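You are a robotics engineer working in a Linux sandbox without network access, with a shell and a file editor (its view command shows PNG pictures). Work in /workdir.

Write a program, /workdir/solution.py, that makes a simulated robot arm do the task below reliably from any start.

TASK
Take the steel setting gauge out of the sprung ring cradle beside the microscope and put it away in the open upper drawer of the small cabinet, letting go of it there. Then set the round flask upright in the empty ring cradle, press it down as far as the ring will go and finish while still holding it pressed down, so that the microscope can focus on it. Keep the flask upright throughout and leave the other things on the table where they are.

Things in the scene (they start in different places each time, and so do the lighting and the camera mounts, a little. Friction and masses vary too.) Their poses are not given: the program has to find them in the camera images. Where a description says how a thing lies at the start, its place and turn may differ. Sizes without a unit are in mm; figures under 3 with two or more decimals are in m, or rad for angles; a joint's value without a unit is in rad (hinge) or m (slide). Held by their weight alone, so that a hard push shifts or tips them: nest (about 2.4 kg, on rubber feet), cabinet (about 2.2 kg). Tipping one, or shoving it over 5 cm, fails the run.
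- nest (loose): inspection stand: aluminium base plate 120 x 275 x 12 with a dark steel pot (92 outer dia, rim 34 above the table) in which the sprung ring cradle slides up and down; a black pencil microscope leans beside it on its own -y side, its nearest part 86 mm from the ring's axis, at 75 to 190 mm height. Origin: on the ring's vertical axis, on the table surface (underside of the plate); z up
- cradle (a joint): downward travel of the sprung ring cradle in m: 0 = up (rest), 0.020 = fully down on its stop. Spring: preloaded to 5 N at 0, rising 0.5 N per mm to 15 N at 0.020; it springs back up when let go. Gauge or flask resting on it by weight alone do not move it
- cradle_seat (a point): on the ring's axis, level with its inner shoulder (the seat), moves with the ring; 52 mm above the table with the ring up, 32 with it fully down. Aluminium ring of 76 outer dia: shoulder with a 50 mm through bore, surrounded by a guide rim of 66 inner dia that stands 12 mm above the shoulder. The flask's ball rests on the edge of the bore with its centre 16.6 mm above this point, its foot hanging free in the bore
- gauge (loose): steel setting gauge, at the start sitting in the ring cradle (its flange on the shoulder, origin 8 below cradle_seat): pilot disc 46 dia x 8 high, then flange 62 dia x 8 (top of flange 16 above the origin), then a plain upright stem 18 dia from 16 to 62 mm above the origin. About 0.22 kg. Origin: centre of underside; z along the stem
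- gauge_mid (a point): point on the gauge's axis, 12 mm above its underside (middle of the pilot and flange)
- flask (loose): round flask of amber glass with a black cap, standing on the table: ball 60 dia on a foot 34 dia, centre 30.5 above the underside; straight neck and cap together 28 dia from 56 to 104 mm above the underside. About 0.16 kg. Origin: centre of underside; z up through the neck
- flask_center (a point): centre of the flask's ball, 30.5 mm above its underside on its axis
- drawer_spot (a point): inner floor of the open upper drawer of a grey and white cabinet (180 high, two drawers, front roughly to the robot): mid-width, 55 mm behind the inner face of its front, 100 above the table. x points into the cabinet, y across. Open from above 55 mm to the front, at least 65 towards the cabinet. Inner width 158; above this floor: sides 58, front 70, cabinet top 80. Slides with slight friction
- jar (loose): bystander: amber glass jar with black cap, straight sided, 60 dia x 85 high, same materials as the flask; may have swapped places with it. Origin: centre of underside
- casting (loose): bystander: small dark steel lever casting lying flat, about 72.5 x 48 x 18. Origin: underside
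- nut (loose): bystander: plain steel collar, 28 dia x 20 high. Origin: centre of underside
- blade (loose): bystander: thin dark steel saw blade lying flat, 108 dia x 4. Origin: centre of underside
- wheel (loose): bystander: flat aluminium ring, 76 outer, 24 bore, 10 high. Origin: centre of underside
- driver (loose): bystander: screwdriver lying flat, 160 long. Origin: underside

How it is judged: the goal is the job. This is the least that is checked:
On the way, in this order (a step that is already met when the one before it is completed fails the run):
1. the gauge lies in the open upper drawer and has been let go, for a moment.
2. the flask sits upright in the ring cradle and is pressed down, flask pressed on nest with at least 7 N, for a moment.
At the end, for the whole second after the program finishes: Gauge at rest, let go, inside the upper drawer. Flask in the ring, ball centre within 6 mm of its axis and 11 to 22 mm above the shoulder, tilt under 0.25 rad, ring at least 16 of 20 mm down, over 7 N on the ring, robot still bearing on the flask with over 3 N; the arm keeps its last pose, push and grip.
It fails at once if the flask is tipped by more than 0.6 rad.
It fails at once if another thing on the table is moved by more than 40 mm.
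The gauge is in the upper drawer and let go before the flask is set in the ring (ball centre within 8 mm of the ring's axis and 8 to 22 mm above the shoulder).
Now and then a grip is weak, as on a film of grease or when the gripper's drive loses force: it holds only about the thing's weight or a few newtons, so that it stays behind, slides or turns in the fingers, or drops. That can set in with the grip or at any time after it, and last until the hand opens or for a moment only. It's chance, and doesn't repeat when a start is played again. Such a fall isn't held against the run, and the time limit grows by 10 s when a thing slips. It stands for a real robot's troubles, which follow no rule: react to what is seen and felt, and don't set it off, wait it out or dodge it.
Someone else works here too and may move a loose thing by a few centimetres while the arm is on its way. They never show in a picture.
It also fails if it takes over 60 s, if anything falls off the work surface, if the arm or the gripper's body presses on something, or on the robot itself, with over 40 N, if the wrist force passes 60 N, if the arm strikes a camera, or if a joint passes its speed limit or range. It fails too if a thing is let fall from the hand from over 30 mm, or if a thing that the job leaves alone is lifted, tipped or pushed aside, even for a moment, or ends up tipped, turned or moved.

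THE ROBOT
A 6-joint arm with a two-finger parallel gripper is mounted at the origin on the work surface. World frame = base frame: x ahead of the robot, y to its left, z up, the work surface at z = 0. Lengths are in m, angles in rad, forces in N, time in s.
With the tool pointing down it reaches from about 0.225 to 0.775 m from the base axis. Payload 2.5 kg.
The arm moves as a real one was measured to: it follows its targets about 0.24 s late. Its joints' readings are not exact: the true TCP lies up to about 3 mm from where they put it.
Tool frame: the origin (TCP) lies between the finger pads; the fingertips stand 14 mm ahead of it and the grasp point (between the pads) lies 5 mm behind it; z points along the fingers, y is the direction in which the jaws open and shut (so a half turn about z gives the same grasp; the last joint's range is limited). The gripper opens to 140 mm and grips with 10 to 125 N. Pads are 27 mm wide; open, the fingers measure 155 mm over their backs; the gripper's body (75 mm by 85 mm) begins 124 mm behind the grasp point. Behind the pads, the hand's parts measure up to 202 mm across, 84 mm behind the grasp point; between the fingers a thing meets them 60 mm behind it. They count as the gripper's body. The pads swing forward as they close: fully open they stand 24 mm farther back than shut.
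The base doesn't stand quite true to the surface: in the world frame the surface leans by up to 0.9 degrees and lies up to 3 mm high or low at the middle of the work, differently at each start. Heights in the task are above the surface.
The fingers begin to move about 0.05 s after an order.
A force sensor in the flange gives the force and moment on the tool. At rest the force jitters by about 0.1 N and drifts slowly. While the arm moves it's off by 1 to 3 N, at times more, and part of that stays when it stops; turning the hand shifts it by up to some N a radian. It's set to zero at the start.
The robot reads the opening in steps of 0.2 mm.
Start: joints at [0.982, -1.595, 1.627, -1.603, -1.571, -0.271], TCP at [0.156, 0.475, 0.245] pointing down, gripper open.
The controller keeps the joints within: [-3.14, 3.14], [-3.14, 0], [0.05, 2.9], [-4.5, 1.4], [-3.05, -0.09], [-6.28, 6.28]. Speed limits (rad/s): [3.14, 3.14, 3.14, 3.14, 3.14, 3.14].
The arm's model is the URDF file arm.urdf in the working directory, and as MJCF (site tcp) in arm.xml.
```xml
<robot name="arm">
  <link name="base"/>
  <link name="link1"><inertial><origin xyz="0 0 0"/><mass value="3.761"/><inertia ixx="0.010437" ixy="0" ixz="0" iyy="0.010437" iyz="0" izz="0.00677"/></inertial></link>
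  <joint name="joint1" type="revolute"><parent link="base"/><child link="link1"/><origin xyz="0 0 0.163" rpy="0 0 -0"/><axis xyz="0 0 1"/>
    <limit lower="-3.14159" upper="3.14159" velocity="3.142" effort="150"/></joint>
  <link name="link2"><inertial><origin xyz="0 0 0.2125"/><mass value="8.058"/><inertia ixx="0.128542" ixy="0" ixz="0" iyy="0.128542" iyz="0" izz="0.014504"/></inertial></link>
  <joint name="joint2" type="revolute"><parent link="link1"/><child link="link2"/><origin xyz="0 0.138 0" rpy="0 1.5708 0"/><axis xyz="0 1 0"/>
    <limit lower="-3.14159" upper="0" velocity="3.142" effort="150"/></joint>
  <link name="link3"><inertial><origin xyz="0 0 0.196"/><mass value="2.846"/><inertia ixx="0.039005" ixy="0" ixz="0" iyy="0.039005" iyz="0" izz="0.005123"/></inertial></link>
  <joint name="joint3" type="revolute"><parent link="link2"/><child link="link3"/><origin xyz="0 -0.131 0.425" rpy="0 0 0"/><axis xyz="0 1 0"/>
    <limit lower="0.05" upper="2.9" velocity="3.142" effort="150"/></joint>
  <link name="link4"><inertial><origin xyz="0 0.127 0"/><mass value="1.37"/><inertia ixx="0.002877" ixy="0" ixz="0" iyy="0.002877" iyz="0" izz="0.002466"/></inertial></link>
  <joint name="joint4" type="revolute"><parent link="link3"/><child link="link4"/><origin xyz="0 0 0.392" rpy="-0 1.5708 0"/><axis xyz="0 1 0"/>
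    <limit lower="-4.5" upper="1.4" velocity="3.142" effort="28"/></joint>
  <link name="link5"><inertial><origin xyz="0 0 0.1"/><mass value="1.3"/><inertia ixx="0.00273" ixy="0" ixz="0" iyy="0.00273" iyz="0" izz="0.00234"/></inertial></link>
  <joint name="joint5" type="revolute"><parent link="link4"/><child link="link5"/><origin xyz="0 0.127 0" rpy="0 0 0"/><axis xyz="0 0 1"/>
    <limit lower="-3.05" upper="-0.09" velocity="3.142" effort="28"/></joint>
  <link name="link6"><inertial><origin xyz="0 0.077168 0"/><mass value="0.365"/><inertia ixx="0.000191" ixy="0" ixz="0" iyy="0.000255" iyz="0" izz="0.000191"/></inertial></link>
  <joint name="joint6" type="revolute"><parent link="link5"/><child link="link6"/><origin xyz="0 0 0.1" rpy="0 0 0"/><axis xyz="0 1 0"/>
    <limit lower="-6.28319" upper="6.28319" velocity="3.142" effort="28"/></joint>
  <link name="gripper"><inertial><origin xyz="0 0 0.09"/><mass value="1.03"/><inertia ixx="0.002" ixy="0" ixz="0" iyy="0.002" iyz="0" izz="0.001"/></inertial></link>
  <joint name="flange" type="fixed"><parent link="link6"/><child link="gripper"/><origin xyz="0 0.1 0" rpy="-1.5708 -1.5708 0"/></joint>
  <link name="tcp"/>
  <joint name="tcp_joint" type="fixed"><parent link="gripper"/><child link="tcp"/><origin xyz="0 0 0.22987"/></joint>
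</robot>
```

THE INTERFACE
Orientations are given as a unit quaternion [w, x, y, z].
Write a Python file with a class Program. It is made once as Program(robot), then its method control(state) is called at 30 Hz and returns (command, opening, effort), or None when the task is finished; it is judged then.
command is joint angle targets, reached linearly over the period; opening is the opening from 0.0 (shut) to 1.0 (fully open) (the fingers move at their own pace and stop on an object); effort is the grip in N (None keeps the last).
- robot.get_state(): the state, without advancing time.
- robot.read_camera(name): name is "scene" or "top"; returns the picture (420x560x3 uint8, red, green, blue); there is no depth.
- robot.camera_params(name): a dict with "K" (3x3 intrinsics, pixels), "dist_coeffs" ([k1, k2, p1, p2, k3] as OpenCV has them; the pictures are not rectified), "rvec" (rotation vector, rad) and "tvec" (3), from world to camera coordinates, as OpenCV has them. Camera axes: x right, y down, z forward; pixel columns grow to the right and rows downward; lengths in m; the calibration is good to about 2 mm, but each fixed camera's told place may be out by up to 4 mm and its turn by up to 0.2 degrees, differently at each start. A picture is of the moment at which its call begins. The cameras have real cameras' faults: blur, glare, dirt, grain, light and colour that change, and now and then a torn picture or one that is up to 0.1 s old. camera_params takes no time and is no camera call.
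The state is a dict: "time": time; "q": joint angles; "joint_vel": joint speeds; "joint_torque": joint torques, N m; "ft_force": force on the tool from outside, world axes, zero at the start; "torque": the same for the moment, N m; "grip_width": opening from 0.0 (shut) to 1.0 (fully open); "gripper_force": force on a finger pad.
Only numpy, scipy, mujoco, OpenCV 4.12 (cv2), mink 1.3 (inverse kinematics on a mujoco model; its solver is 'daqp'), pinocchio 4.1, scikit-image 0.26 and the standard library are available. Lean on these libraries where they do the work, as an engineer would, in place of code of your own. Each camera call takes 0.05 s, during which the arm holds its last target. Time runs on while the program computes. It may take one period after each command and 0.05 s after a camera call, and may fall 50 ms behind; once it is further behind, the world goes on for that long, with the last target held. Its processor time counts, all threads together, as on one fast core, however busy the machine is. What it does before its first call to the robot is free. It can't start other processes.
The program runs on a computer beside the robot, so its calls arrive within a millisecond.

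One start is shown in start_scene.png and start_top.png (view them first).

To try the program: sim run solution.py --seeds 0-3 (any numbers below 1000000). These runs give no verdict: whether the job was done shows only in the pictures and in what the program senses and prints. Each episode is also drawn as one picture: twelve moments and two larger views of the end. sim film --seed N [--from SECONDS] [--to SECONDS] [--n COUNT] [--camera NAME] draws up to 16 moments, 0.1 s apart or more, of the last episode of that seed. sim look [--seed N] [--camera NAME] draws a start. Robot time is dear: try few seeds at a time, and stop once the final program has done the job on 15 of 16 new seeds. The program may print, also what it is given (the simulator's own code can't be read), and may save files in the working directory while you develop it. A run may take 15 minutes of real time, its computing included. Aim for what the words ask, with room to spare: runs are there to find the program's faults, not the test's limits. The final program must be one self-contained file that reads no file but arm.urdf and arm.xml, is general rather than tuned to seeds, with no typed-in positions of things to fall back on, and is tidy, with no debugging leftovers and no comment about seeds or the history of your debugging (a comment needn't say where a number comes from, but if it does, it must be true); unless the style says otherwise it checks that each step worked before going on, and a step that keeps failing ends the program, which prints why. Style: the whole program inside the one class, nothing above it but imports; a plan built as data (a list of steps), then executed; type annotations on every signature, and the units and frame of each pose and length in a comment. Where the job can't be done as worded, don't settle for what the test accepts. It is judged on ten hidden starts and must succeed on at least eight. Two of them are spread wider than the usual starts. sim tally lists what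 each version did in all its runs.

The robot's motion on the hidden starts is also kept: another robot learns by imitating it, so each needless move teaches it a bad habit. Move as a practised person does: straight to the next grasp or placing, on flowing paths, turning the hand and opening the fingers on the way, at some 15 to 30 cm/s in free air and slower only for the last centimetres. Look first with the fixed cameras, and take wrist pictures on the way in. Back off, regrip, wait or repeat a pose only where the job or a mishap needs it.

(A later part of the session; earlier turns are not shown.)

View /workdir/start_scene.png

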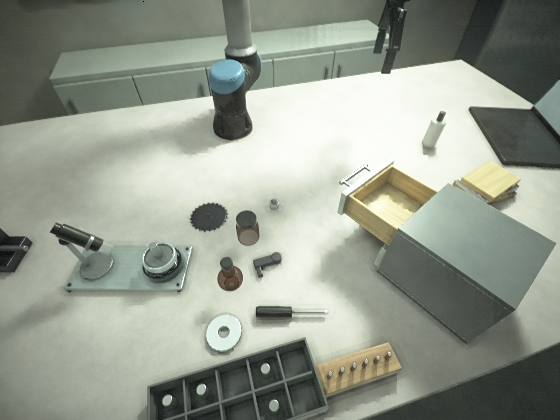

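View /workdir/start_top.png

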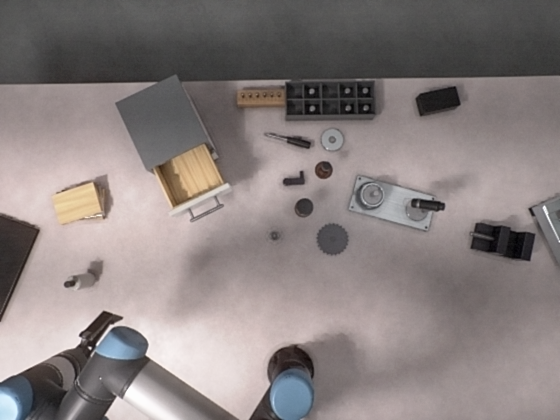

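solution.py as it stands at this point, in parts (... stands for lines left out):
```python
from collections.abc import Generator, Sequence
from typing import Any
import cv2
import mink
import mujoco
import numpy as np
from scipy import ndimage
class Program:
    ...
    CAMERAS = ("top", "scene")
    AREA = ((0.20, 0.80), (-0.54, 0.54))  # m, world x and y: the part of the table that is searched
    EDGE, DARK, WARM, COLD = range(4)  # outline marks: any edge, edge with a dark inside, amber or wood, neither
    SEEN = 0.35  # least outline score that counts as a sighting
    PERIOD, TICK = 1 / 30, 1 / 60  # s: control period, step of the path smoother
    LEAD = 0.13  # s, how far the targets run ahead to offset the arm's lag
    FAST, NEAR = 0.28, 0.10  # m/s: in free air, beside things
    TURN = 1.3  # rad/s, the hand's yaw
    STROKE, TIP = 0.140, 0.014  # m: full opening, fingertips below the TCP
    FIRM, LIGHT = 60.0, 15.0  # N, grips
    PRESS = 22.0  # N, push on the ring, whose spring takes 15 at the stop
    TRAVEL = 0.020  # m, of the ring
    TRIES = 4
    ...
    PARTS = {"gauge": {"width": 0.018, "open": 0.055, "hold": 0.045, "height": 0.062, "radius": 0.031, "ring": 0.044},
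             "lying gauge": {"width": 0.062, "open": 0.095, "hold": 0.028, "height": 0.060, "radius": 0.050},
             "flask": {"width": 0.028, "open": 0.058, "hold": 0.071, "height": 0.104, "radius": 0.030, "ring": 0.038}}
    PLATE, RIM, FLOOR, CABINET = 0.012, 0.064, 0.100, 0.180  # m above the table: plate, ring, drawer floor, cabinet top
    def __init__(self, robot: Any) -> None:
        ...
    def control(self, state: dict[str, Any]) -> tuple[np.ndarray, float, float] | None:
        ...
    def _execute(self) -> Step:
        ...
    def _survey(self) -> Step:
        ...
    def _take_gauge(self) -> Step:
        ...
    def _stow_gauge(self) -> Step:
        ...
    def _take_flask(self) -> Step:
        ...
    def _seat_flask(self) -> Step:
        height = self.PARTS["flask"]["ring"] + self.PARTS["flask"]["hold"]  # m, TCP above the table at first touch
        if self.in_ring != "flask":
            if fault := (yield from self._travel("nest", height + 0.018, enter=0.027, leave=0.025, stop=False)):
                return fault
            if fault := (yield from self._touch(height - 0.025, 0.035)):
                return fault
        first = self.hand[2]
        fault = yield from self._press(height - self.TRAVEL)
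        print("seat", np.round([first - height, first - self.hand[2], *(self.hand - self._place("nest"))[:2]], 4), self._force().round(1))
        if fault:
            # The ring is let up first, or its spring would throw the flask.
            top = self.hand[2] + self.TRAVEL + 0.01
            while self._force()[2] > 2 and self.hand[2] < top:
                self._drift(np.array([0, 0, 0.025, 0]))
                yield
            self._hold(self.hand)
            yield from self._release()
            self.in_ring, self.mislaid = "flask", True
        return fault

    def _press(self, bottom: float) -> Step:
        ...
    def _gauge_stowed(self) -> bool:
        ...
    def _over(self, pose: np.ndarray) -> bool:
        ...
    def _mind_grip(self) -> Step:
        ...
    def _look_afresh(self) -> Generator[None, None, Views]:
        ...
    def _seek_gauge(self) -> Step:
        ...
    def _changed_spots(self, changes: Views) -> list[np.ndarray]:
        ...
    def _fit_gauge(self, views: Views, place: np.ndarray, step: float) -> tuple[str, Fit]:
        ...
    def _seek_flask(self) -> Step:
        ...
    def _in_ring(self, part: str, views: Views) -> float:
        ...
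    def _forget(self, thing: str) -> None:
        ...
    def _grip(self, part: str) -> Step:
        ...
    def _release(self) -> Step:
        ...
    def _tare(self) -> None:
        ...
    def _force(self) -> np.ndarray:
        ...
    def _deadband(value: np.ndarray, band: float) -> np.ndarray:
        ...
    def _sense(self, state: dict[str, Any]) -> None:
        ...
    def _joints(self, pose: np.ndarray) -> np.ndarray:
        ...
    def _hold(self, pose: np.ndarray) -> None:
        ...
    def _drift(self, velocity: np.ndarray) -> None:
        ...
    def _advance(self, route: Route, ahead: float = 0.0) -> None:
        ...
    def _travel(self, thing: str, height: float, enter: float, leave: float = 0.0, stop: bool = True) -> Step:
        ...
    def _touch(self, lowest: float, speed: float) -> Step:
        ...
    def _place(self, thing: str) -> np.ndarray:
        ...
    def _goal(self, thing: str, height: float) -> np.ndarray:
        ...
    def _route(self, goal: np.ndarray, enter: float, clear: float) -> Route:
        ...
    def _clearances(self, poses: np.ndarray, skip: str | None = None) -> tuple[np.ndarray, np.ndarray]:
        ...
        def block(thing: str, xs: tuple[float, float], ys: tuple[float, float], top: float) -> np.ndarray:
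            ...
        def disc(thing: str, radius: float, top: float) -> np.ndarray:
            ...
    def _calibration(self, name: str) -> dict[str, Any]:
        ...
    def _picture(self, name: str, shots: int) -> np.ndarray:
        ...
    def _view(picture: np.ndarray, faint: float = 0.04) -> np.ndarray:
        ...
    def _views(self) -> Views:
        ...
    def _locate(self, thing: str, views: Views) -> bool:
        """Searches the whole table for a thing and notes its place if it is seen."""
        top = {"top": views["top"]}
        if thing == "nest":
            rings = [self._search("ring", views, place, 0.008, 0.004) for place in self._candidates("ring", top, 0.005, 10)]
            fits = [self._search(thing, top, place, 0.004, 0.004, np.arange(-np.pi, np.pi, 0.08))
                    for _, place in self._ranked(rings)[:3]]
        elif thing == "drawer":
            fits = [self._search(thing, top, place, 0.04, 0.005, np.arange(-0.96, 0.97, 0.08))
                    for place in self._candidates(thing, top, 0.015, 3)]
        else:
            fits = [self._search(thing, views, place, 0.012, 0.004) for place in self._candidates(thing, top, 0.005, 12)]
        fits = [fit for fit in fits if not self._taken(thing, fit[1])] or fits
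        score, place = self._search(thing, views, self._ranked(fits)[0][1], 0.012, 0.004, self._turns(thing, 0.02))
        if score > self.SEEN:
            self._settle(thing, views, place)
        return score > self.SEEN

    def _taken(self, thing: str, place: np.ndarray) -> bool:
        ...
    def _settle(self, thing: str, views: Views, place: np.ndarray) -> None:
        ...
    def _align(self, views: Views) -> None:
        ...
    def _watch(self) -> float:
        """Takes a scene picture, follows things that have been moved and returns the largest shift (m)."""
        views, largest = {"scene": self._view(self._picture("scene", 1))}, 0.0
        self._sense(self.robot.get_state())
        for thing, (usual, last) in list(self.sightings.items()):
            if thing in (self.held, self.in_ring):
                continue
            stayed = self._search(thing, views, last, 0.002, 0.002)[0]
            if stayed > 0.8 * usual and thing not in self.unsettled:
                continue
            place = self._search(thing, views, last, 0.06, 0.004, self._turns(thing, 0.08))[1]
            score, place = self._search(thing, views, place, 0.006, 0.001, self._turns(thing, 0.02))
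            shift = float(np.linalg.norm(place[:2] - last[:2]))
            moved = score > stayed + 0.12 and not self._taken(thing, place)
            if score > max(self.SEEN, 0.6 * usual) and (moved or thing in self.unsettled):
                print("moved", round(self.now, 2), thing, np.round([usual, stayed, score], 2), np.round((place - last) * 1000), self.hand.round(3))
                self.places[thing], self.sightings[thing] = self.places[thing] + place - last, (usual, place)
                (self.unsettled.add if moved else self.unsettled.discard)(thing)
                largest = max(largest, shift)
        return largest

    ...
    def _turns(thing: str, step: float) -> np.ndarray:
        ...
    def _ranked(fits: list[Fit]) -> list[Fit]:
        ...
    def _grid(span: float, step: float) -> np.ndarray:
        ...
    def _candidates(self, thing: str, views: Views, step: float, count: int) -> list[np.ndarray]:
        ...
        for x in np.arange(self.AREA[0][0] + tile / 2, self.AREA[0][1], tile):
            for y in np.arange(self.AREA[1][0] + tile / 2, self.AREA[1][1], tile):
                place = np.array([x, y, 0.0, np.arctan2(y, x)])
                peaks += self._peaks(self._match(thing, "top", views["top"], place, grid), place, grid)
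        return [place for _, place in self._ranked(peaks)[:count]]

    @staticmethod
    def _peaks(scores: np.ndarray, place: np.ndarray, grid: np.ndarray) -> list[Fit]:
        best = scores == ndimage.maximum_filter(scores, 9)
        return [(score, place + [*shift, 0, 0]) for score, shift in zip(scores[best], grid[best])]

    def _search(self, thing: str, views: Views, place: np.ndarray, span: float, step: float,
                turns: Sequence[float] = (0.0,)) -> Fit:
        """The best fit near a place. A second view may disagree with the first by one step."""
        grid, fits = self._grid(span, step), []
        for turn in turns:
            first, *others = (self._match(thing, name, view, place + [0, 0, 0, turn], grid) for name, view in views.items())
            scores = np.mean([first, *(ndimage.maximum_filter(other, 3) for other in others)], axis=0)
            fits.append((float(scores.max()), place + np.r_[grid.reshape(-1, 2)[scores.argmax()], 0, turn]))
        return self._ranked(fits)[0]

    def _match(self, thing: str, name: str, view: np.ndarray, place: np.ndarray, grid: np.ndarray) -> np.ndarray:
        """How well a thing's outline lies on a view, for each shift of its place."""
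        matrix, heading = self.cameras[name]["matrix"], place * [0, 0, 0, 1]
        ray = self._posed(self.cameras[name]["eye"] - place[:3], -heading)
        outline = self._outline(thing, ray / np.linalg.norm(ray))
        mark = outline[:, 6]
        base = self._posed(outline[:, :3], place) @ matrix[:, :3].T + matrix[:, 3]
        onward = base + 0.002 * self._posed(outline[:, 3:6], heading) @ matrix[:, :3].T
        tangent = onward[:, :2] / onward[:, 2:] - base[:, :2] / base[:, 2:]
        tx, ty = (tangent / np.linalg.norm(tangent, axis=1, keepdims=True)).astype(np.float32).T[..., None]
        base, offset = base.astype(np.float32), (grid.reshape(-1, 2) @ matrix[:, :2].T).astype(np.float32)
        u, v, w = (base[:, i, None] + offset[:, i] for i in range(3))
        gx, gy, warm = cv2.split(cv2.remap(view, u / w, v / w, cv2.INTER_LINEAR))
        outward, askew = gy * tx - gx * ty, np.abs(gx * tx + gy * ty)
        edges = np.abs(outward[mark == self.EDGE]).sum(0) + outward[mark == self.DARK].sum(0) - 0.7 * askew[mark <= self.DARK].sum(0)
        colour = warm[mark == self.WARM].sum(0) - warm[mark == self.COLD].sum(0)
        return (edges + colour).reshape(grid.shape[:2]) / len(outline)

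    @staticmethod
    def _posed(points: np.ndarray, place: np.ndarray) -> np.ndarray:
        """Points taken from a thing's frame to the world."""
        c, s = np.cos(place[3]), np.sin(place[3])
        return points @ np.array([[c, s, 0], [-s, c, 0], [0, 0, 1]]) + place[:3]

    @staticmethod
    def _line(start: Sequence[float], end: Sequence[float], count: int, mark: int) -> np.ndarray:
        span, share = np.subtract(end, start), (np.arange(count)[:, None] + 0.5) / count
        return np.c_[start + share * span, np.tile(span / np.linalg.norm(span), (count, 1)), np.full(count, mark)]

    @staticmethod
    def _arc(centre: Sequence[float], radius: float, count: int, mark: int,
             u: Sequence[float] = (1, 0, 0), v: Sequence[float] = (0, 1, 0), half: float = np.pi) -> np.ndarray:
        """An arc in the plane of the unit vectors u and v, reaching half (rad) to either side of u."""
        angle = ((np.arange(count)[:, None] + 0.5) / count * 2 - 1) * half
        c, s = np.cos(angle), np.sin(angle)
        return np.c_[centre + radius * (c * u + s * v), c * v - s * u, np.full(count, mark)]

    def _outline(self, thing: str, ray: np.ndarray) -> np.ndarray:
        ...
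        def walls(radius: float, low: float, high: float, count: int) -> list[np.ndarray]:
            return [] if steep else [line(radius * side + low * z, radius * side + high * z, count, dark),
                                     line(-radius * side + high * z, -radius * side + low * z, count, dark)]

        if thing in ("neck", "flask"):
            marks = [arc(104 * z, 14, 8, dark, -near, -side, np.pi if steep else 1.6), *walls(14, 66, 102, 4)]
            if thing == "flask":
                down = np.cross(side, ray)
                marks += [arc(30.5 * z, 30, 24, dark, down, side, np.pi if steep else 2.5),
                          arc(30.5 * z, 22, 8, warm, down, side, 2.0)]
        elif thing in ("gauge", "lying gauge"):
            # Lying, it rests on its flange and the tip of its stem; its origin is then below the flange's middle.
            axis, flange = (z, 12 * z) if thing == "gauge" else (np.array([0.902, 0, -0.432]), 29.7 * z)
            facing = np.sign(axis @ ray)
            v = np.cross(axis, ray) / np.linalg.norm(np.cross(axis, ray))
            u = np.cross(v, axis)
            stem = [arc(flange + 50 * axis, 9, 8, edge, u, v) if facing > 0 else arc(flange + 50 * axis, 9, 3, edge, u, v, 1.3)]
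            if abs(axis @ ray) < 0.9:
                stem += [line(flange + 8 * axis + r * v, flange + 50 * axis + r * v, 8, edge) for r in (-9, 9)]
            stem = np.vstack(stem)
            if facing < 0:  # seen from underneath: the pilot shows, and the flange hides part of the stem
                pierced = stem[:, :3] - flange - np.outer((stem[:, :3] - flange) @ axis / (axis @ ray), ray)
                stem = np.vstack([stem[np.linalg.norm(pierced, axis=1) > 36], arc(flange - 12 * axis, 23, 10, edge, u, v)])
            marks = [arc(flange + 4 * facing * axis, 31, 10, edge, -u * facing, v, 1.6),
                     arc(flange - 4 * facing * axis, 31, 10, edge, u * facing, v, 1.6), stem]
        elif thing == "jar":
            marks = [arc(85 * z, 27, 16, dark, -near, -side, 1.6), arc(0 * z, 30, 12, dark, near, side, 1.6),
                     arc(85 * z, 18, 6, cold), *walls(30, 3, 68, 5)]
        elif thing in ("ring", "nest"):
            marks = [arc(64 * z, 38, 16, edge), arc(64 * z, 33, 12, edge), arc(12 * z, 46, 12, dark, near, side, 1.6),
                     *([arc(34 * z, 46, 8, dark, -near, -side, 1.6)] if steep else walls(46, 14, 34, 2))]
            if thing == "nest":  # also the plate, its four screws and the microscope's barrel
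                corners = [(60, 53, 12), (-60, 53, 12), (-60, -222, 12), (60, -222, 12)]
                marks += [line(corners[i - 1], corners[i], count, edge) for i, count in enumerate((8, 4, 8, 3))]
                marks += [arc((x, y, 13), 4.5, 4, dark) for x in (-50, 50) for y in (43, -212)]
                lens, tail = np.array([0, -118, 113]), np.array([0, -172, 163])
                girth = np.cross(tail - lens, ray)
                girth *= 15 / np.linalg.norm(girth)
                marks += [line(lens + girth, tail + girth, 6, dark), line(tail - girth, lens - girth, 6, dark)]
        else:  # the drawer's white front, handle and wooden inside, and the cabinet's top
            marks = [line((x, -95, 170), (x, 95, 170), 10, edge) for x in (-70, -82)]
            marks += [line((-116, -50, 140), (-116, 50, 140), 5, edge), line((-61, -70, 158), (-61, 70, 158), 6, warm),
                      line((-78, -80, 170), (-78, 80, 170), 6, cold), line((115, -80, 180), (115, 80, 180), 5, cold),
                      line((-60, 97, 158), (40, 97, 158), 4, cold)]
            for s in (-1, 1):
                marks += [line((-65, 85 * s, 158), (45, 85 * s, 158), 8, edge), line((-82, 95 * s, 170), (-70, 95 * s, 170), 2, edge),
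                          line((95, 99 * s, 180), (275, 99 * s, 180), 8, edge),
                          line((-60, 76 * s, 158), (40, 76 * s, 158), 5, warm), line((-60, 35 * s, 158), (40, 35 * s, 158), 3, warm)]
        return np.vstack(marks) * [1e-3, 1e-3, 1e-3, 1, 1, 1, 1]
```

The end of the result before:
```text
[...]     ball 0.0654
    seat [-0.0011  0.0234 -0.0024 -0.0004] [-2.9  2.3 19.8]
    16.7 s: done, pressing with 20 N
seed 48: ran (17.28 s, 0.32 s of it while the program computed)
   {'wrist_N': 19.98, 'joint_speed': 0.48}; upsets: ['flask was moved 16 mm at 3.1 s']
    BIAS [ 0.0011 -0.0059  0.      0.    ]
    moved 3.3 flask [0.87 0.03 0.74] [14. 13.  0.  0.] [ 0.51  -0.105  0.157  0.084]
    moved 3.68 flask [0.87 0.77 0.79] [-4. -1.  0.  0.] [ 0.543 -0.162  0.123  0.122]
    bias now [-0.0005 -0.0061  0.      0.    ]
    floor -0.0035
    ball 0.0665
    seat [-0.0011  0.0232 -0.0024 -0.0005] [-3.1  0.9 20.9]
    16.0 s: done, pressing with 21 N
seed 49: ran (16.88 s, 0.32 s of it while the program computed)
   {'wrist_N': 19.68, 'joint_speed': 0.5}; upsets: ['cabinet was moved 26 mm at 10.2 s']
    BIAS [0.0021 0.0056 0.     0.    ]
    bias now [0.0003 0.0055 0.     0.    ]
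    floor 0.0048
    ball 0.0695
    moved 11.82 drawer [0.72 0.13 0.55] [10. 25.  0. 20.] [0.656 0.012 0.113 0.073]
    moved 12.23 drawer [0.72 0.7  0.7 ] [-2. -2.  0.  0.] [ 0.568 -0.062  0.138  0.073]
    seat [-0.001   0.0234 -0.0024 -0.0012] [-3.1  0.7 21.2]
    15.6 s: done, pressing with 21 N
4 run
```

```bash
cd /workdir; cp solution.py v2.py; python - <<'E'
import re
s=open('solution.py').read()
s=re.sub(r'\n *print\(("(floor|ball|seat|seek|ring|moved|neck)"|self\.gauge).*','',s)
s=s.replace('        first = self.hand[2]\n','')
s=s.replace('self._turns(thing, 0.08))[1]','self._turns(thing, 0.04))[1]').replace('place, 0.006, 0.001, self._turns(thing, 0.02))','place, 0.006, 0.001, self._turns(thing, 0.01))')
open('solution.py','w').write(s)
E
sed -n 1,560p solution.py; awk 'length>120' solution.py | wc -l
```

```text
from collections.abc import Generator, Sequence
from typing import Any

import cv2
import mink
import mujoco
import numpy as np
from scipy import ndimage


class Program:
    """Puts the gauge away in the drawer, then presses the flask down in the ring cradle.

    Units are m, rad, N and s, and the frame is the world (base) frame, unless a comment says otherwise.
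    A hand pose is [x, y, z, yaw]: the TCP, pointing down, with the jaws moving along the heading yaw.
    A place is [x, y, z, yaw]: a thing's origin and the heading of its x axis. The drawer's origin is
    taken on the table, below the spot where the gauge goes.
    """

    Step = Generator[None, None, str | None]  # yields once a period; returns why it failed, or None
    Views = dict[str, np.ndarray]  # camera name -> feature image
    Fit = tuple[float, np.ndarray]  # outline score (about 0 to 1) and place
    Route = list[tuple[np.ndarray, float]]  # hand poses, each with the speed (m/s) at which to go there

    CAMERAS = ("top", "scene")
    AREA = ((0.20, 0.80), (-0.54, 0.54))  # m, world x and y: the part of the table that is searched
    EDGE, DARK, WARM, COLD = range(4)  # outline marks: any edge, edge with a dark inside, amber or wood, neither
    SEEN = 0.35  # least outline score that counts as a sighting

    PERIOD, TICK = 1 / 30, 1 / 60  # s: control period, step of the path smoother
    LEAD = 0.13  # s, how far the targets run ahead to offset the arm's lag
    FAST, NEAR = 0.28, 0.10  # m/s: in free air, beside things
    TURN = 1.3  # rad/s, the hand's yaw
    STROKE, TIP = 0.140, 0.014  # m: full opening, fingertips below the TCP
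    FIRM, LIGHT = 60.0, 15.0  # N, grips
    PRESS = 22.0  # N, push on the ring, whose spring takes 15 at the stop
    TRAVEL = 0.020  # m, of the ring
    TRIES = 4

    # m: width where gripped, opening on the way in, TCP above the underside when gripped,
    # overall height, largest radius, and underside above the table when in the ring
    PARTS = {"gauge": {"width": 0.018, "open": 0.055, "hold": 0.045, "height": 0.062, "radius": 0.031, "ring": 0.044},
             "lying gauge": {"width": 0.062, "open": 0.095, "hold": 0.028, "height": 0.060, "radius": 0.050},
             "flask": {"width": 0.028, "open": 0.058, "hold": 0.071, "height": 0.104, "radius": 0.030, "ring": 0.038}}
    PLATE, RIM, FLOOR, CABINET = 0.012, 0.064, 0.100, 0.180  # m above the table: plate, ring, drawer floor, cabinet top

    def __init__(self, robot: Any) -> None:
        cv2.setNumThreads(1)
        self.robot = robot
        model = mujoco.MjModel.from_xml_path("arm.xml")
        self.sensed, self.aimed = mink.Configuration(model), mink.Configuration(model)
        self.task = mink.FrameTask("tcp", "site", position_cost=1.0, orientation_cost=1.0)
        self.limits = [mink.ConfigurationLimit(model)]
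        self.window = np.hanning(26)[1:-1] / np.hanning(26).sum()  # rounds the corners of a route
        self.cameras = {name: self._calibration(name) for name in self.CAMERAS}

        self.hand = np.zeros(4)  # measured hand pose
        self._sense(robot.get_state())
        self.aimed.update(self.state["q"])
        self._hold(self.hand)
        self.opening, self.effort = self.STROKE, self.LIGHT  # m, N: ordered
        self.forces = np.zeros((6, 3))  # N, world: latest readings
        self.zero = np.zeros(3)  # N, world: reading without contact

        self.places: dict[str, np.ndarray] = {}
        self.sightings: dict[str, Program.Fit] = {}  # of each thing, by the scene camera alone
        self.unsettled: set[str] = set()  # things seen to have moved at the last look
        self.pictures: dict[str, np.ndarray] = {}  # by camera name, of the latest look with both
        self.first_pictures = self.pictures
        self.bias = np.zeros(4)  # m, world: where the arm feels things, less where the cameras see them
        self.in_ring: str | None = "gauge"
        self.gauge = "gauge"  # or "lying gauge"
        self.mislaid = False  # the part at hand is not where it was thought to be
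        self.held: str | None = None
        self.gripped_at = self.hand  # hand pose
        self.firm_from = 0.0  # s, when the firm grip has had time to build up
        self.sag = 0.0  # m, how far the held part may have slid down in the fingers

        self.plan = [
            {"name": "look over the table", "run": self._survey, "retry_from": 0},
            {"name": "take the gauge", "run": self._take_gauge, "retry_from": 1},
            {"name": "put the gauge in the drawer", "run": self._stow_gauge, "retry_from": 1},
            {"name": "take the flask", "run": self._take_flask, "retry_from": 3},
            {"name": "press the flask down in the ring", "run": self._seat_flask, "retry_from": 3},
        ]
        self.job = self._execute()

    def control(self, state: dict[str, Any]) -> tuple[np.ndarray, float, float] | None:
        self._sense(state)
        self.forces = np.vstack([self.forces[1:], state["ft_force"]])
        try:
            next(self.job)
        except StopIteration:
            return None
        return self._joints(self.target), float(np.clip(self.opening / self.STROKE, 0, 1)), self.effort

    def _execute(self) -> Step:
        """Runs the plan; a failed step sends it back to that step's retry_from."""
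        index, failures = 0, [0] * len(self.plan)
        while index < len(self.plan):
            step = self.plan[index]
            fault = yield from step["run"]()
            if fault is None:
                index += 1
                continue
            failures[index] += 1
            print(f"{self.now:.1f} s: could not {step['name']}: {fault}")
            if failures[index] == self.TRIES:
                print(f"Giving up after {self.TRIES} tries to {step['name']}.")
                return fault
            index = step["retry_from"]
        print(f"{self.now:.1f} s: done, pressing with {self._force()[2]:.0f} N")
        return None

    # ------------------------------------------------------------------ steps of the plan

    def _survey(self) -> Step:
        views = self._views()
        self.first_pictures = self.pictures
        unseen = [thing for thing in ("nest", "drawer", "flask", "jar") if not self._locate(thing, views)]
        unseen = [thing for thing in unseen if thing != "jar"]
        if not unseen:
            self._align(views)
        yield
        self._hold(self.point)
        return f"the {unseen[0]} is not to be seen" if unseen else None

    def _take_gauge(self) -> Step:
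        if self.mislaid and (fault := (yield from self._seek_gauge())):
            return fault
        if self.held or self._gauge_stowed():
            return None
        part = self.PARTS[self.gauge]
        if fault := (yield from self._travel(self.gauge, part["hold"], enter=0.045)):
            self.mislaid = True
            return fault
        if fault := (yield from self._grip(self.gauge)):
            return fault
        return None

    def _stow_gauge(self) -> Step:
        if self._gauge_stowed():
            return None
        height = self.FLOOR + self.PARTS[self.gauge]["hold"]  # m, TCP above the table with the gauge set down
        if fault := (yield from self._travel("drawer", height + 0.016, enter=0.03, leave=0.035, stop=False)):
            return fault
        if fault := (yield from self._touch(height - 0.025, 0.018)):
            return fault
        self._hold(np.r_[self.point[:2], self.hand[2] + 0.001, self.point[3]])
        if self.hand[2] > height + self.sag + 0.025:
            return "the gauge came down on something above the drawer's floor"
        self._forget(self.gauge)
        self.places[self.gauge] = np.r_[self.hand[:2], self.FLOOR, 0]
        return (yield from self._release())

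    def _take_flask(self) -> Step:
        if self.mislaid and (fault := (yield from self._seek_flask())):
            return fault
        if self.held:
            return None
        part = self.PARTS["flask"]
        if fault := (yield from self._travel("flask", part["hold"] + 0.010, enter=0.045, leave=0.03, stop=False)):
            self.mislaid = True
            return fault
        # The fingers close loosely round the neck and come to rest on the ball,
        # so that the push on the ring does not rely on friction.
        self.opening = part["width"] + 0.005
        if fault := (yield from self._touch(self._place("flask")[2] + part["hold"] - 0.016, 0.018)):
            self.mislaid = True
            return fault
        self._hold(np.r_[self.point[:2], self.hand[2] + 0.0015, self.point[3]])
        return (yield from self._grip("flask"))

    def _seat_flask(self) -> Step:
        height = self.PARTS["flask"]["ring"] + self.PARTS["flask"]["hold"]  # m, TCP above the table at first touch
        if self.in_ring != "flask":
            if fault := (yield from self._travel("nest", height + 0.018, enter=0.027, leave=0.025, stop=False)):
                return fault
            if fault := (yield from self._touch(height - 0.025, 0.035)):
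                return fault
        fault = yield from self._press(height - self.TRAVEL)
        if fault:
            # The ring is let up first, or its spring would throw the flask.
            top = self.hand[2] + self.TRAVEL + 0.01
            while self._force()[2] > 2 and self.hand[2] < top:
                self._drift(np.array([0, 0, 0.025, 0]))
                yield
            self._hold(self.hand)
            yield from self._release()
            self.in_ring, self.mislaid = "flask", True
        return fault

    def _press(self, bottom: float) -> Step:
        """Pushes the ring onto its stop, expected at the TCP height bottom, giving way sideways to centre the ball."""
        self._hold(np.r_[self.point[:2], self.hand[2] - 0.003, self.point[3]])
        deadline, steady, on_stop = self.now + 7, 0, False
        while steady < 6:
            force = self._force()
            on_stop = force[2] > (12 if on_stop else 18.5)
            # The spring's force tells how near the stop is; on the stop the push is only trimmed. Gains in m/s per N.
            sink = 0.00012 * (self.PRESS - force[2]) if on_stop else np.clip(0.006 * (14.5 - force[2]), 0.003, 0.035)
            give = np.clip((0.0002 if on_stop else 0.001) * self._deadband(force[:2], 1.5), -0.007, 0.007)
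            self._drift(np.r_[give, -sink, 0])
            steady = steady + 1 if abs(force[2] - self.PRESS) < 3 else 0
            if self.now > deadline or self.hand[2] < bottom - 0.02:
                return "the push does not settle on the ring's stop"
            yield
        if self.hand[2] > bottom + 0.010:
            return "the hand stopped too high, so the flask may not be in its seat"
        return None

    # ------------------------------------------------------------------ mishaps

    def _gauge_stowed(self) -> bool:
        return not self.held and self.gauge in self.places and self.places[self.gauge][2] == self.FLOOR

    def _over(self, pose: np.ndarray) -> bool:
        return bool(np.linalg.norm(self.hand[:2] - pose[:2]) < 0.012)

    def _mind_grip(self) -> Step:
        """Reacts when the held part is gone, or when the grip is weak while the part can still be put back."""
        if not self.held:
            return None
        part = self.held
        if self.width < self.PARTS[part]["width"] - 0.006 and self.state["gripper_force"] < 1:
            self.held, self.sag = None, 0.0
            if "ring" in self.PARTS[part] and self._over(self._place("nest")):
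                self.in_ring = part
            else:
                self.mislaid = part == "lying gauge" or not self._over(self.gripped_at)
            if not self.mislaid:
                self._hold(self.hand)
            return f"the {part} slipped out"
        if self.now < self.firm_from or self.state["gripper_force"] > self.FIRM / 2:
            return None
        if np.linalg.norm(self.target[:2] - self.gripped_at[:2]) > 0.02:
            self.sag = 0.02
            return None
        self.held = None
        self._hold(np.r_[self.gripped_at[:2], self.hand[2], self.gripped_at[3]])
        yield from self._touch(self.gripped_at[2], 0.04)
        self._hold(self.hand)
        yield from self._release()
        if "ring" in self.PARTS[part] and self._over(self._place("nest")):
            self.in_ring = part
        return f"the grip on the {part} was weak, so it was put back"

    def _look_afresh(self) -> Generator[None, None, Views]:
        """Draws the hand back out of the cameras' way and finds the stand, the drawer and the jar again."""
        if self.state["gripper_force"] > 1:
            yield from self._release()
        back = np.r_[self.point[:2] * 0.28 / np.linalg.norm(self.point[:2]), 0.24, self.point[3]]  # hand pose
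        route = self._route(back, 0.0, self.point[2] + 0.03)
        while route or np.linalg.norm(self.target - back) > 0.001:
            self._advance(route)
            yield
        views = self._views()
        for thing in ("nest", "drawer", "jar"):
            self._locate(thing, views)
        return views

    def _seek_gauge(self) -> Step:
        """Looks for a gauge, upright or on its side, that was not there at the start; failing that, in the ring."""
        views = yield from self._look_afresh()
        self._forget(self.gauge)
        self._locate("flask", views)
        changes = {name: self._view(picture - self.first_pictures[name], 0.025) for name, picture in self.pictures.items()}
        score, place = self._ranked([self._fit_gauge(changes, spot, 0.003)[1] for spot in self._changed_spots(changes)])[0]
        if score > 0.4:
            self.gauge, (_, place) = self._fit_gauge(views, place, 0.002)
            self.places[self.gauge], self.in_ring = place, None
        elif self._in_ring("gauge", views) > self.SEEN:
            self.gauge = self.in_ring = "gauge"
        else:
            return "the gauge is not to be seen"
        self.mislaid = False
        return None

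    def _changed_spots(self, changes: Views) -> list[np.ndarray]:
        """The places on the table and in the drawer, clear of the arm, where both cameras see most new edges."""
        table, drawer = np.r_[np.mean(self.AREA, axis=1), 0, 0], self.places["drawer"] + [0, 0, self.FLOOR, 0]
        busy = {name: cv2.GaussianBlur(view[..., 0] ** 2 + view[..., 1] ** 2, (0, 0), 5) for name, view in changes.items()}
        spots = []
        for centre, span, count in ((table, 0.45, 4), (drawer, 0.07, 1)):
            grid, stir = self._grid(span, 0.006), 1.0
            points = centre[:3] + np.dstack([grid, np.full(grid.shape[:2], 0.025)])  # m, world: at the gauge's half height
            for name, image in busy.items():
                pixels = cv2.perspectiveTransform(points, self.cameras[name]["matrix"]).astype(np.float32)
                stir = stir * cv2.remap(image, pixels, None, cv2.INTER_LINEAR)
            peaks = self._ranked(self._peaks(stir, centre, grid))
< truncated lines 291-298 >
...ge", upright) if upright[0] > lying[0] else ("lying gauge", lying)

    def _seek_flask(self) -> Step:
        """Looks for the flask in the ring or on the table, and makes sure that it stands upright."""
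        views = yield from self._look_afresh()
        self.in_ring = "flask" if self._in_ring("flask", views) > 0.5 else None
        if not self.in_ring:
            if not self._locate("flask", views):
                return "the flask is not to be seen"
            if self._search("neck", views, self.places["flask"], 0.004, 0.002)[0] < 0.25:
                return "the flask has fallen over"
        self.mislaid = False
        return None

    def _in_ring(self, part: str, views: Views) -> float:
        """The outline score of a part sitting in the ring."""
        return self._search(part, views, self.places["nest"] + [0, 0, self.PARTS[part]["ring"], 0], 0.008, 0.004)[0]

    def _forget(self, thing: str) -> None:
        self.places.pop(thing, None)
        self.sightings.pop(thing, None)

    # ------------------------------------------------------------------ hand

    def _grip(self, part: str) -> Step:
        """Closes lightly, giving way along the jaws until the part is centred, then grips firmly."""
        width, slack = self.PARTS[part]["width"], 0.02 if part == "lying gauge" else 0.006
        jaws = np.array([np.cos(self.point[3]), np.sin(self.point[3]), 0, 0])
        if part != "flask":
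            self._tare()
        self.effort = self.LIGHT
        deadline, steady = self.now + 1.6, 0
        while steady < 2 and self.now < deadline and self.width > width - slack:
            self.opening = max(0.0, self.opening - (0.15 if self.opening > width + 0.014 else 0.05) * self.PERIOD)
            side = self._force() @ jaws[:3]
            self._drift(jaws * np.clip(0.001 * self._deadband(side, 0.7), -0.015, 0.015))
            steady = steady + 1 if self.state["gripper_force"] > 4 and abs(side) < 2.5 else 0
            yield
        if abs(self.width - width) > slack:
            self.mislaid = True
            return f"the fingers closed to {self.width * 1000:.0f} mm"
        if self.in_ring == "gauge":
            self.bias += jaws * (jaws @ (self.hand - self._place("nest")))
            self.in_ring = None
        self._hold(self.point)
        self.opening, self.effort, self.firm_from = 0.0, self.FIRM, self.now + 0.15
        self.held, self.gripped_at, self.sag = part, self.hand, 0.0
        return None

    def _release(self) -> Step:
        width, deadline = self.width, self.now + 1.0
        self.held, self.opening, self.sag = None, width + 0.028, 0.0
        while self.width < width + 0.008:
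            if self.now > deadline:
                return "the fingers do not open"
            yield
        return None

    def _tare(self) -> None:
        self.zero = self.forces.mean(axis=0)

    def _force(self) -> np.ndarray:
        return self.state["ft_force"] - self.zero

    @staticmethod
    def _deadband(value: np.ndarray, band: float) -> np.ndarray:
        return value - np.clip(value, -band, band)

    # ------------------------------------------------------------------ motion

    def _sense(self, state: dict[str, Any]) -> None:
        self.state, self.now, self.width = state, state["time"], state["grip_width"] * self.STROKE
        self.sensed.update(state["q"])
        tcp = self.sensed.get_transform_frame_to_world("tcp", "site").as_matrix()
        turned = (np.arctan2(tcp[1, 1], tcp[0, 1]) - self.hand[3] + np.pi) % (2 * np.pi) - np.pi
        self.hand = np.r_[tcp[:3, 3], self.hand[3] + turned]

    def _joints(self, pose: np.ndarray) -> np.ndarray:
        c, s = np.cos(pose[3]), np.sin(pose[3])
        turn = mink.SO3.from_matrix(np.array([[-s, c, 0], [c, s, 0], [0, 0, -1]]))
        self.task.set_target(mink.SE3.from_rotation_and_translation(turn, pose[:3]))
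        for _ in range(3):
            step = mink.solve_ik(self.aimed, [self.task], 1.0, "daqp", damping=1e-6, limits=self.limits)
            self.aimed.integrate_inplace(step, 1.0)
        return self.aimed.q.copy()

    def _hold(self, pose: np.ndarray) -> None:
        """Stops at a hand pose. The point runs along routes; the target is its smoothed trail."""
        self.point, self.target, self.clock = pose.copy(), pose.copy(), self.now
        self.trail = np.tile(pose, (len(self.window) + 1, 1))

    def _drift(self, velocity: np.ndarray) -> None:
        """Moves for one period at a velocity (m/s, rad/s; world), without smoothing."""
        self._hold(self.point + velocity * self.PERIOD)
        self.target = self.point + self.LEAD * velocity

    def _advance(self, route: Route, ahead: float = 0.0) -> None:
        """Moves along a route, using it up, until the end of this period plus ahead (s)."""
        self.clock = max(self.clock, self.now - 0.1)
        while self.clock < self.now + self.PERIOD + ahead - self.TICK / 2:
            self.clock += self.TICK
            left = self.TICK
            while route and left > 0:
                gap = route[0][0] - self.point
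                need = max(np.linalg.norm(gap[:3]) / route[0][1], abs(gap[3]) / self.TURN)
                self.point = route.pop(0)[0] if need <= left else self.point + gap * left / need
                left -= need
            self.trail = np.vstack([self.trail[1:], self.point])
        before, smooth = self.window @ self.trail[:-1], self.window @ self.trail[1:]
        self.target = smooth + self.LEAD * (smooth - before) / self.TICK

    def _travel(self, thing: str, height: float, enter: float, leave: float = 0.0, stop: bool = True) -> Step:
        """Takes the TCP to a height above a thing's origin, watching the scene on the way.

        The first `leave` and last `enter` metres are vertical. Unless it is to stop, it
        returns with the hand still sinking, 12 mm short, for the next move to flow on.
        """
        clear, started, next_look = self.point[2] + leave, self.now, self.now + 0.3
        start, goal, sag = self.hand, self._goal(thing, height), self.sag
        route = self._route(goal, enter, clear)
        while route or np.linalg.norm(self.hand[:3] - goal[:3]) > (0.0015 if stop else 0.03) or self.width < self.opening - 0.01:
            if thing in self.PARTS and (self._over(goal) or not self._over(start)):
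                self.opening = self.PARTS[thing]["open"]
            look = self.now >= next_look
            self._advance(route, self.TICK if look else 0.0)
            yield
            if fault := (yield from self._mind_grip()):
                return fault
            if self.now > started + 0.6 and np.linalg.norm(self.forces[-1] - self.forces[0]) > 10:
                self._hold(self.hand + [0, 0, 0.003, 0])
                return "the hand bumped into something"
            if self.now > started + 12:
                return f"the {thing} is out of reach"
            shift = self._watch() if look else 0.0
            next_look = self.now + 0.3 if look else next_look
            sidestep = thing == "drawer" and np.linalg.norm((self._place(thing) - self.hand)[:2]) < 0.05
            if shift > 0.008 and not sidestep or self.sag != sag and not sidestep:
                goal, sag = self._goal(thing, height), self.sag
                route = self._route(goal, enter, clear)
            elif shift:
                nudge = np.r_[(self._place(thing) - goal)[:2], 0, 0]
                goal, route = goal + nudge, [(pose + nudge, speed) for pose, speed in route or [(goal, self.NEAR)]]
        return None

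    def _touch(self, lowest: float, speed: float) -> Step:
        """Sinks at a speed (m/s) until something is felt underneath, at most to the TCP height lowest."""
        route, top = [(np.r_[self.point[:2], lowest, self.point[3]], speed)], self.point[2]
        while True:
            if self.hand[2] > top + 0.001:
                self.zero = np.median(self.forces, axis=0)
            if self._force()[2] > (2.5 if self.hand[2] < top else 6.0):
                return None
            if fault := (yield from self._mind_grip()):
                return fault
            if not route:
                return "nothing was felt underneath"
            self._advance(route)
            yield

    def _place(self, thing: str) -> np.ndarray:
        """Where the arm will find a thing."""
        if thing == self.in_ring:
            return self.places["nest"] + self.bias + [0, 0, self.PARTS[thing]["ring"], 0]
        return self.places[thing] + self.bias

    def _goal(self, thing: str, height: float) -> np.ndarray:
        """The hand pose at a height above a thing, with the jaws turned to keep clear of what is around."""
        goal = self._place(thing) + [0, 0, height + self.sag, 0]
        if thing in ("drawer", "lying gauge"):
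            goal[3] += np.pi / 2
        elif thing not in ("nest", self.in_ring):
            turns = np.radians(np.arange(-90, 90, 10))
            poses = np.c_[np.tile(goal[:3] - [0, 0, 0.02], (len(turns), 1)), self.places["nest"][3] + turns]
            gaps, needs = self._clearances(poses, skip=thing)
            room = np.where(needs > poses[:, 2, None], gaps, np.inf).min(axis=1)
            goal[3] = poses[np.argmax(np.minimum(room, 0.018) - 0.004 * np.abs(turns)), 3]
        goal[3] = self.point[3] + (goal[3] - self.point[3] + np.pi / 2) % np.pi - np.pi / 2
        return goal

    def _route(self, goal: np.ndarray, enter: float, clear: float) -> Route:
        """Up to the height clear, straight across in the lowest arch that passes over everything, and down."""
        start, margin = self.point, 0.02  # m
        if np.linalg.norm(goal[:2] - start[:2]) < 0.005:
            return [(goal, self.NEAR)]
        share = np.linspace(0, 1, 41)
        poses = start + share[:, None] * (goal - start)
        gaps, needs = self._clearances(poses)
        least = np.where(gaps < margin, needs, 0.0).max(axis=1) + margin
        least[0], least[-1] = max(least[0], clear, start[2]), max(least[-1], goal[2] + enter)
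        poses[:, 2], knots = least, [0]
        while (i := knots[-1]) < len(share) - 1:
            slopes = (least[i + 1:] - least[i]) / (share[i + 1:] - share[i])
            knots.append(i + 1 + int(slopes.argmax()))
        return [(np.r_[start[:2], max(clear, start[2]), start[3]], self.NEAR), *((poses[i], self.FAST) for i in knots),
                (goal + [0, 0, enter, 0], self.FAST), (goal, self.NEAR)]

    def _clearances(self, poses: np.ndarray, skip: str | None = None) -> tuple[np.ndarray, np.ndarray]:
        """For each pair of a hand part and an obstacle point: their level distance at each hand pose,
        and the TCP height at which that part would pass over the point. The fingers are set for `skip`,
        which is then no obstacle."""
        opening = self.PARTS[skip]["open"] if skip else min(self.opening, 0.1)

        def block(thing: str, xs: tuple[float, float], ys: tuple[float, float], top: float) -> np.ndarray:
            x, y = np.meshgrid(*(np.linspace(a, b, 2 + int((b - a) / 0.025)) for a, b in (xs, ys)))
            return self._posed(np.c_[x.ravel(), y.ravel(), np.full(x.size, top)], self._place(thing))

        def disc(thing: str, radius: float, top: float) -> np.ndarray:
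            return self._posed(self._arc((0, 0, top), radius, 16, self.EDGE)[:, :3], self._place(thing))

        # m, in each thing's frame: cabinet with drawer and handle, microscope, ring, jar, loose parts
        tops = [block("drawer", (-0.12, 0.32), (-0.10, 0.10), self.CABINET),
                block("nest", (-0.02, 0.02), (-0.20, -0.086), 0.190), disc("nest", 0.040, self.RIM)]
        tops += [disc("jar", 0.030, 0.085)] if "jar" in self.places else []
        tops += [disc(name, 0.025, part["height"]) for name, part in self.PARTS.items()
                 if name not in (self.held, skip) and (name in self.places or name == self.in_ring)]
        points = np.vstack(tops)
        # m, tool frame: half length along the jaws, half width, underside above the TCP (fingers, links, body, load)
        boxes = [(opening / 2 + 0.02, 0.014, -self.TIP), (0.065 + 0.26 * opening, 0.022, 0.045), (0.045, 0.045, 0.11)]
        if self.held:
            part = self.PARTS[self.held]
            boxes.append((part["radius"], part["radius"], -part["hold"] - self.sag))
        dx, dy = (points[:, i] - poses[:, i, None] for i in range(2))
        c, s = np.cos(poses[:, 3:]), np.sin(poses[:, 3:])
        along, across = np.abs(dx * c + dy * s), np.abs(dy * c - dx * s)
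        return (np.hstack([np.maximum(along - length, across - width) for length, width, _ in boxes]),
                np.hstack([points[:, 2] - underside for _, _, underside in boxes]))

    # ------------------------------------------------------------------ vision

    def _calibration(self, name: str) -> dict[str, Any]:
        given = self.robot.camera_params(name)
        turn, lens = cv2.Rodrigues(given["rvec"])[0], given["K"]
        return {"eye": -turn.T @ given["tvec"],  # m, world
                "matrix": lens @ np.c_[turn, given["tvec"]],  # world to rectified pixels
                "maps": cv2.initUndistortRectifyMap(lens, given["dist_coeffs"], None, lens, (560, 420), cv2.CV_16SC2)}

    def _picture(self, name: str, shots: int) -> np.ndarray:
        """The mean of some shots, rectified, in log brightness."""
        rgb = np.mean([self.robot.read_camera(name) for _ in range(shots)], axis=0, dtype=np.float32)
        rgb = cv2.remap(rgb, *self.cameras[name]["maps"], cv2.INTER_LINEAR, borderMode=cv2.BORDER_REPLICATE)
        return cv2.log(cv2.GaussianBlur(rgb, (0, 0), 0.7) + 12)

    @staticmethod
    def _view(picture: np.ndarray, faint: float = 0.04) -> np.ndarray:
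        """A feature image: edge direction (x, y; near unit length where steeper than faint) and warmth of colour."""
        grey = cv2.transform(picture, np.array([[0.2, 0.5, 0.3]]))
        gx, gy = cv2.Sobel(grey, -1, 1, 0, scale=1 / 8), cv2.Sobel(grey, -1, 0, 1, scale=1 / 8)
        strength = cv2.sqrt(gx * gx + gy * gy + faint ** 2)
        warm = picture[..., 0] - picture[..., 2]
        small = cv2.resize(warm, None, fx=1 / 8, fy=1 / 8, interpolation=cv2.INTER_AREA)
        cast = cv2.medianBlur(np.clip(small * 100 + 128, 0, 255).astype(np.uint8), 25).astype(np.float32)
        warm -= (cv2.resize(cast, warm.shape[::-1]) - 128) / 100
        return cv2.merge([gx / strength, gy / strength, np.clip(warm / 0.3, 0, 1)])

    def _views(self) -> Views:
        self.pictures = {name: self._picture(name, 2) for name in self.CAMERAS}
        return {name: self._view(picture) for name, picture in self.pictures.items()}

    def _locate(self, thing: str, views: Views) -> bool:
        """Searches the whole table for a thing and notes its place if it is seen."""
        top = {"top": views["top"]}
        if thing == "nest":
            rings = [self._search("ring", views, place, 0.008, 0.004) for place in self._candidates("ring", top, 0.005, 10)]
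14
```

```bash
cd /workdir; python - <<'E'
s=open('solution.py').read()
def rep(a,b):
    global s
    assert s.count(a)==1,a
    s=s.replace(a,b)
def between(a,b,new): rep(s[s.index(a):s.index(b)],new)
rep('''    PLATE, RIM, FLOOR, CABINET = 0.012, 0.064, 0.100, 0.180  # m above the table: plate, ring, drawer floor, cabinet top''','''    RIM, FLOOR, CABINET = 0.064, 0.100, 0.180  # m above the table: ring's rim, drawer's floor, cabinet's top''')
rep('''    TRIES = 4
''','''    TRIES = 4  # of each step, before giving up
''')
rep('''        unseen = [thing for thing in ("nest", "drawer", "flask", "jar") if not self._locate(thing, views)]
        unseen = [thing for thing in unseen if thing != "jar"]
''','''        unseen = [thing for thing in ("nest", "drawer", "flask") if not self._locate(thing, views)]
        self._locate("jar", views)
''')
rep('''        if fault := (yield from self._grip(self.gauge)):
            return fault
        return None
''','''        self._tare()
        return (yield from self._grip(self.gauge))
''')
rep('''        if part != "flask":
            self._tare()
''','')
rep('''        self._tare()
        return (yield from self._grip(self.gauge))''','''        self._tare()
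        return (yield from self._grip(self.gauge))''')
rep('self.zero = self.forces.mean(axis=0)','self.zero = np.median(self.forces, axis=0)')
rep('''                self.zero = np.median(self.forces, axis=0)
            if self._force()''','''                self._tare()
            if self._force()''')
rep('enter=0.027, leave=0.025','enter=0.027, leave=0.03')
between('''        """Takes the TCP to a height''','''            if thing in self.PARTS and (self._over''','''        """Takes the TCP to a height (m) above a thing's origin, watching the scene and the grip on the way.

        The first `leave` and last `enter` metres are vertical. Unless it is to stop there, it returns
        with the hand still sinking, so that the next move flows on. Bound for a part, it sets the
        fingers for it once they are clear of what they last let go.
        """
        clear, started, next_look = self.point[2] + leave, self.now, self.now + 0.3
        start, goal, sag = self.hand, self._goal(thing, height), self.sag
        route, close = self._route(goal, enter, clear), 0.0015 if stop else 0.03  # m
        while route or np.linalg.norm(self.hand[:3] - goal[:3]) > close or self.width < self.opening - 0.01:
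''')
between('''            sidestep = thing ==''','''                goal, sag = self._goal(thing, height), self.sag
                route''','''            # A large shift or a slip calls for a new route, except that over the drawer a sidestep will do.
            arriving = np.linalg.norm((self._place(thing) - self.hand)[:2]) < 0.05
            if (shift > 0.008 and not (arriving and thing == "drawer")) or (self.sag != sag and not arriving):
''')
rep('''        changes = {name: self._view(picture - self.first_pictures[name], 0.025) for name, picture in self.pictures.items()}
        score, place = self._ranked([self._fit_gauge(changes, spot, 0.003)[1] for spot in self._changed_spots(changes)])[0]
''','''        changes = {name: self._view(self.pictures[name] - self.first_pictures[name], 0.025) for name in self.CAMERAS}
        fits = [self._fit_gauge(changes, spot, 0.003)[1] for spot in self._changed_spots(changes)]
        score, place = self._ranked(fits)[0]
''')
rep('''cv2.GaussianBlur(view[..., 0] ** 2 + view[..., 1] ** 2, (0, 0), 5) for''','''cv2.GaussianBlur((view[..., :2] ** 2).sum(axis=2), (0, 0), 5) for''')
rep('''  # m, world: at the gauge's half height''','''  # m, world, at half height''')
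rep('''            peaks = self._ranked(self._peaks(stir, centre, grid))
            spots += [place for _, place in peaks if np.linalg.norm(place[:2]) > 0.33 and not self._taken("gauge", place)][:count]
''','''            peaks = [place for _, place in self._ranked(self._peaks(stir, centre, grid)) if np.hypot(*place[:2]) > 0.33]
            spots += [place for place in peaks if not self._taken("gauge", place)][:count]
''')
rep('''        return [(np.r_[start[:2], max(clear, start[2]), start[3]], self.NEAR), *((poses[i], self.FAST) for i in knots),
                (goal + [0, 0, enter, 0], self.FAST), (goal, self.NEAR)]''','''        lift = (np.r_[start[:2], max(clear, start[2]), start[3]], self.NEAR)
        arch = [(poses[i], self.FAST) for i in knots]
        return [lift, *arch, (goal + [0, 0, enter, 0], self.FAST), (goal, self.NEAR)]''')
rep('''        boxes = [(opening / 2 + 0.02, 0.014, -self.TIP), (0.065 + 0.26 * opening, 0.022, 0.045), (0.045, 0.045, 0.11)]''','''        boxes = [(opening / 2 + 0.02, 0.014, -self.TIP), (0.065 + 0.26 * opening, 0.022, 0.045), (0.045, 0.045, 0.11)]''')
rep('''            rings = [self._search("ring", views, place, 0.008, 0.004) for place in self._candidates("ring", top, 0.005, 10)]''','''            rings = [self._search("ring", views, place, 0.008, 0.004)
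                     for place in self._candidates("ring", top, 0.005, 10)]''')
rep('''            fits = [self._search(thing, views, place, 0.012, 0.004) for place in self._candidates(thing, top, 0.005, 12)]''','''            fits = [self._search(thing, views, place, 0.012, 0.004)
                    for place in self._candidates(thing, top, 0.005, 12)]''')
rep('''            first, *others = (self._match(thing, name, view, place + [0, 0, 0, turn], grid) for name, view in views.items())
''','''            turned = place + [0, 0, 0, turn]
            first, *others = (self._match(thing, name, view, turned, grid) for name, view in views.items())
''')
rep('''place + np.r_[grid.reshape(-1, 2)[scores.argmax()], 0, turn]''','''turned + np.r_[grid.reshape(-1, 2)[scores.argmax()], 0, 0]''')
rep('''        edges = np.abs(outward[mark == self.EDGE]).sum(0) + outward[mark == self.DARK].sum(0) - 0.7 * askew[mark <= self.DARK].sum(0)
''','''        edges = np.abs(outward[mark == self.EDGE]).sum(0) + outward[mark == self.DARK].sum(0)
        edges -= 0.7 * askew[mark <= self.DARK].sum(0)
''')
rep('''        """The best fit near a place. A second view may disagree with the first by one step."""''','''        """The best fit within span (m) of a place. A second view may disagree with the first by one step (m)."""''')
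rep('''                (self.unsettled.add if moved else self.unsettled.discard)(thing)
''','''                self.unsettled = self.unsettled | {thing} if moved else self.unsettled - {thing}
''')
rep('''            stem = [arc(flange + 50 * axis, 9, 8, edge, u, v) if facing > 0 else arc(flange + 50 * axis, 9, 3, edge, u, v, 1.3)]
''','''            tip = flange + 50 * axis
            stem = [arc(tip, 9, 8, edge, u, v) if facing > 0 else arc(tip, 9, 3, edge, u, v, 1.3)]
''')
rep('flange + 50 * axis + r * v','tip + r * v')
rep('''                stem = np.vstack([stem[np.linalg.norm(pierced, axis=1) > 36], arc(flange - 12 * axis, 23, 10, edge, u, v)])
''','''                pilot = arc(flange - 12 * axis, 23, 10, edge, u, v)
                stem = np.vstack([stem[np.linalg.norm(pierced, axis=1) > 36], pilot])
''')
between('''            marks += [line((-116''','''        return np.vstack(marks) * [1e-3''','''            marks += [line((-116, -50, 140), (-116, 50, 140), 5, edge), line((-61, -70, 158), (-61, 70, 158), 6, warm),
                      line((-78, -80, 170), (-78, 80, 170), 6, cold), line((115, -80, 180), (115, 80, 180), 5, cold),
                      line((-60, 97, 158), (40, 97, 158), 4, cold)]
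            for s in (-1, 1):
                marks += [line((-65, 85 * s, 158), (45, 85 * s, 158), 8, edge),
                          line((-82, 95 * s, 170), (-70, 95 * s, 170), 2, edge),
                          line((95, 99 * s, 180), (275, 99 * s, 180), 8, edge),
                          line((-60, 76 * s, 158), (40, 76 * s, 158), 5, warm),
                          line((-60, 35 * s, 158), (40, 35 * s, 158), 3, warm)]
''')
rep('''    def _over(self, pose: np.ndarray) -> bool:
''','''    def _over(self, pose: np.ndarray) -> bool:
        """Whether the hand is straight above a hand pose or a place."""
''')
rep('''    def _peaks(scores: np.ndarray, place: np.ndarray, grid: np.ndarray) -> list[Fit]:
''','''    def _peaks(scores: np.ndarray, place: np.ndarray, grid: np.ndarray) -> list[Fit]:
        """The local maxima of scores laid out over a grid of shifts about a place."""
''')
rep('''count: int, mark: int) -> np.ndarray:
        span,''','''count: int, mark: int) -> np.ndarray:
        """Outline rows along a line, in the unit and frame of its ends."""
        span,''')
rep('"""An arc in the plane of the unit vectors u and v, reaching half (rad) to either side of u."""','"""Outline rows along an arc in the plane of the unit vectors u and v, half (rad) to either side of u."""')
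rep('''    def _release(self) -> Step:
''','''    def _release(self) -> Step:
        """Opens the fingers a little and waits until they are clear of the part."""
''')
rep('''    def _force(self) -> np.ndarray:
''','''    def _force(self) -> np.ndarray:
        """The contact force on the tool (N, world)."""
''')
rep('''    def _joints(self, pose: np.ndarray) -> np.ndarray:
''','''    def _joints(self, pose: np.ndarray) -> np.ndarray:
        """Joint angles (rad) for a hand pose, nearest to the last ones ordered."""
''')
rep('"""Sinks at a speed (m/s) until something is felt underneath, at most to the TCP height lowest."""','"""Sinks at a speed (m/s) until something is felt underneath, at most to the TCP height lowest (m, world)."""')
rep('''        """Pushes the ring onto its stop, expected at the TCP height bottom, giving way sideways to centre the ball."""''','''        """Pushes the ring onto its stop, due at the TCP height bottom (m, world), giving way to centre the ball."""''')
rep('''        """Up to the height clear, straight across in the lowest arch that passes over everything, and down."""''','''        """Up to the height clear (m, world), straight across in the lowest arch over everything, and down."""''')
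rep('''            # The spring's force tells how near the stop is; on the stop the push is only trimmed. Gains in m/s per N.''','''            # The spring's force tells how near the stop is; on the stop the push is only trimmed. Gains: m/s per N.''')
open('solution.py','w').write(s)
E
awk 'length>120{print NR": "length}' solution.py; grep -n "print" solution.py; wc -l solution.py; OMP_NUM_THREADS=1 python off.py | head -4; sim run solution.py --seeds 29 | cut -c1-200
```

```text
107:            print(f"{self.now:.1f} s: could not {step['name']}: {fault}")
109:                print(f"Giving up after {self.TRIES} tries to {step['name']}.")
112:        print(f"{self.now:.1f} s: done, pressing with {self._force()[2]:.0f} N")
774 solution.py
25      0.67 None []
26      0.61 None []
27      0.66 None []
28      0.63 None []
seed 29: ran (19.77 s, 0.25 s of it while the program computed)
  peaks (forces smoothed over 0.04 s; joint_speed as a share of its limit): {'wrist_N': 19.73, 'joint_speed': 0.48}
  printed:
    18.5 s: done, pressing with 20 N
seed 29 drawn, picture: /workdir/pics/film_100_29.png
1 run
```

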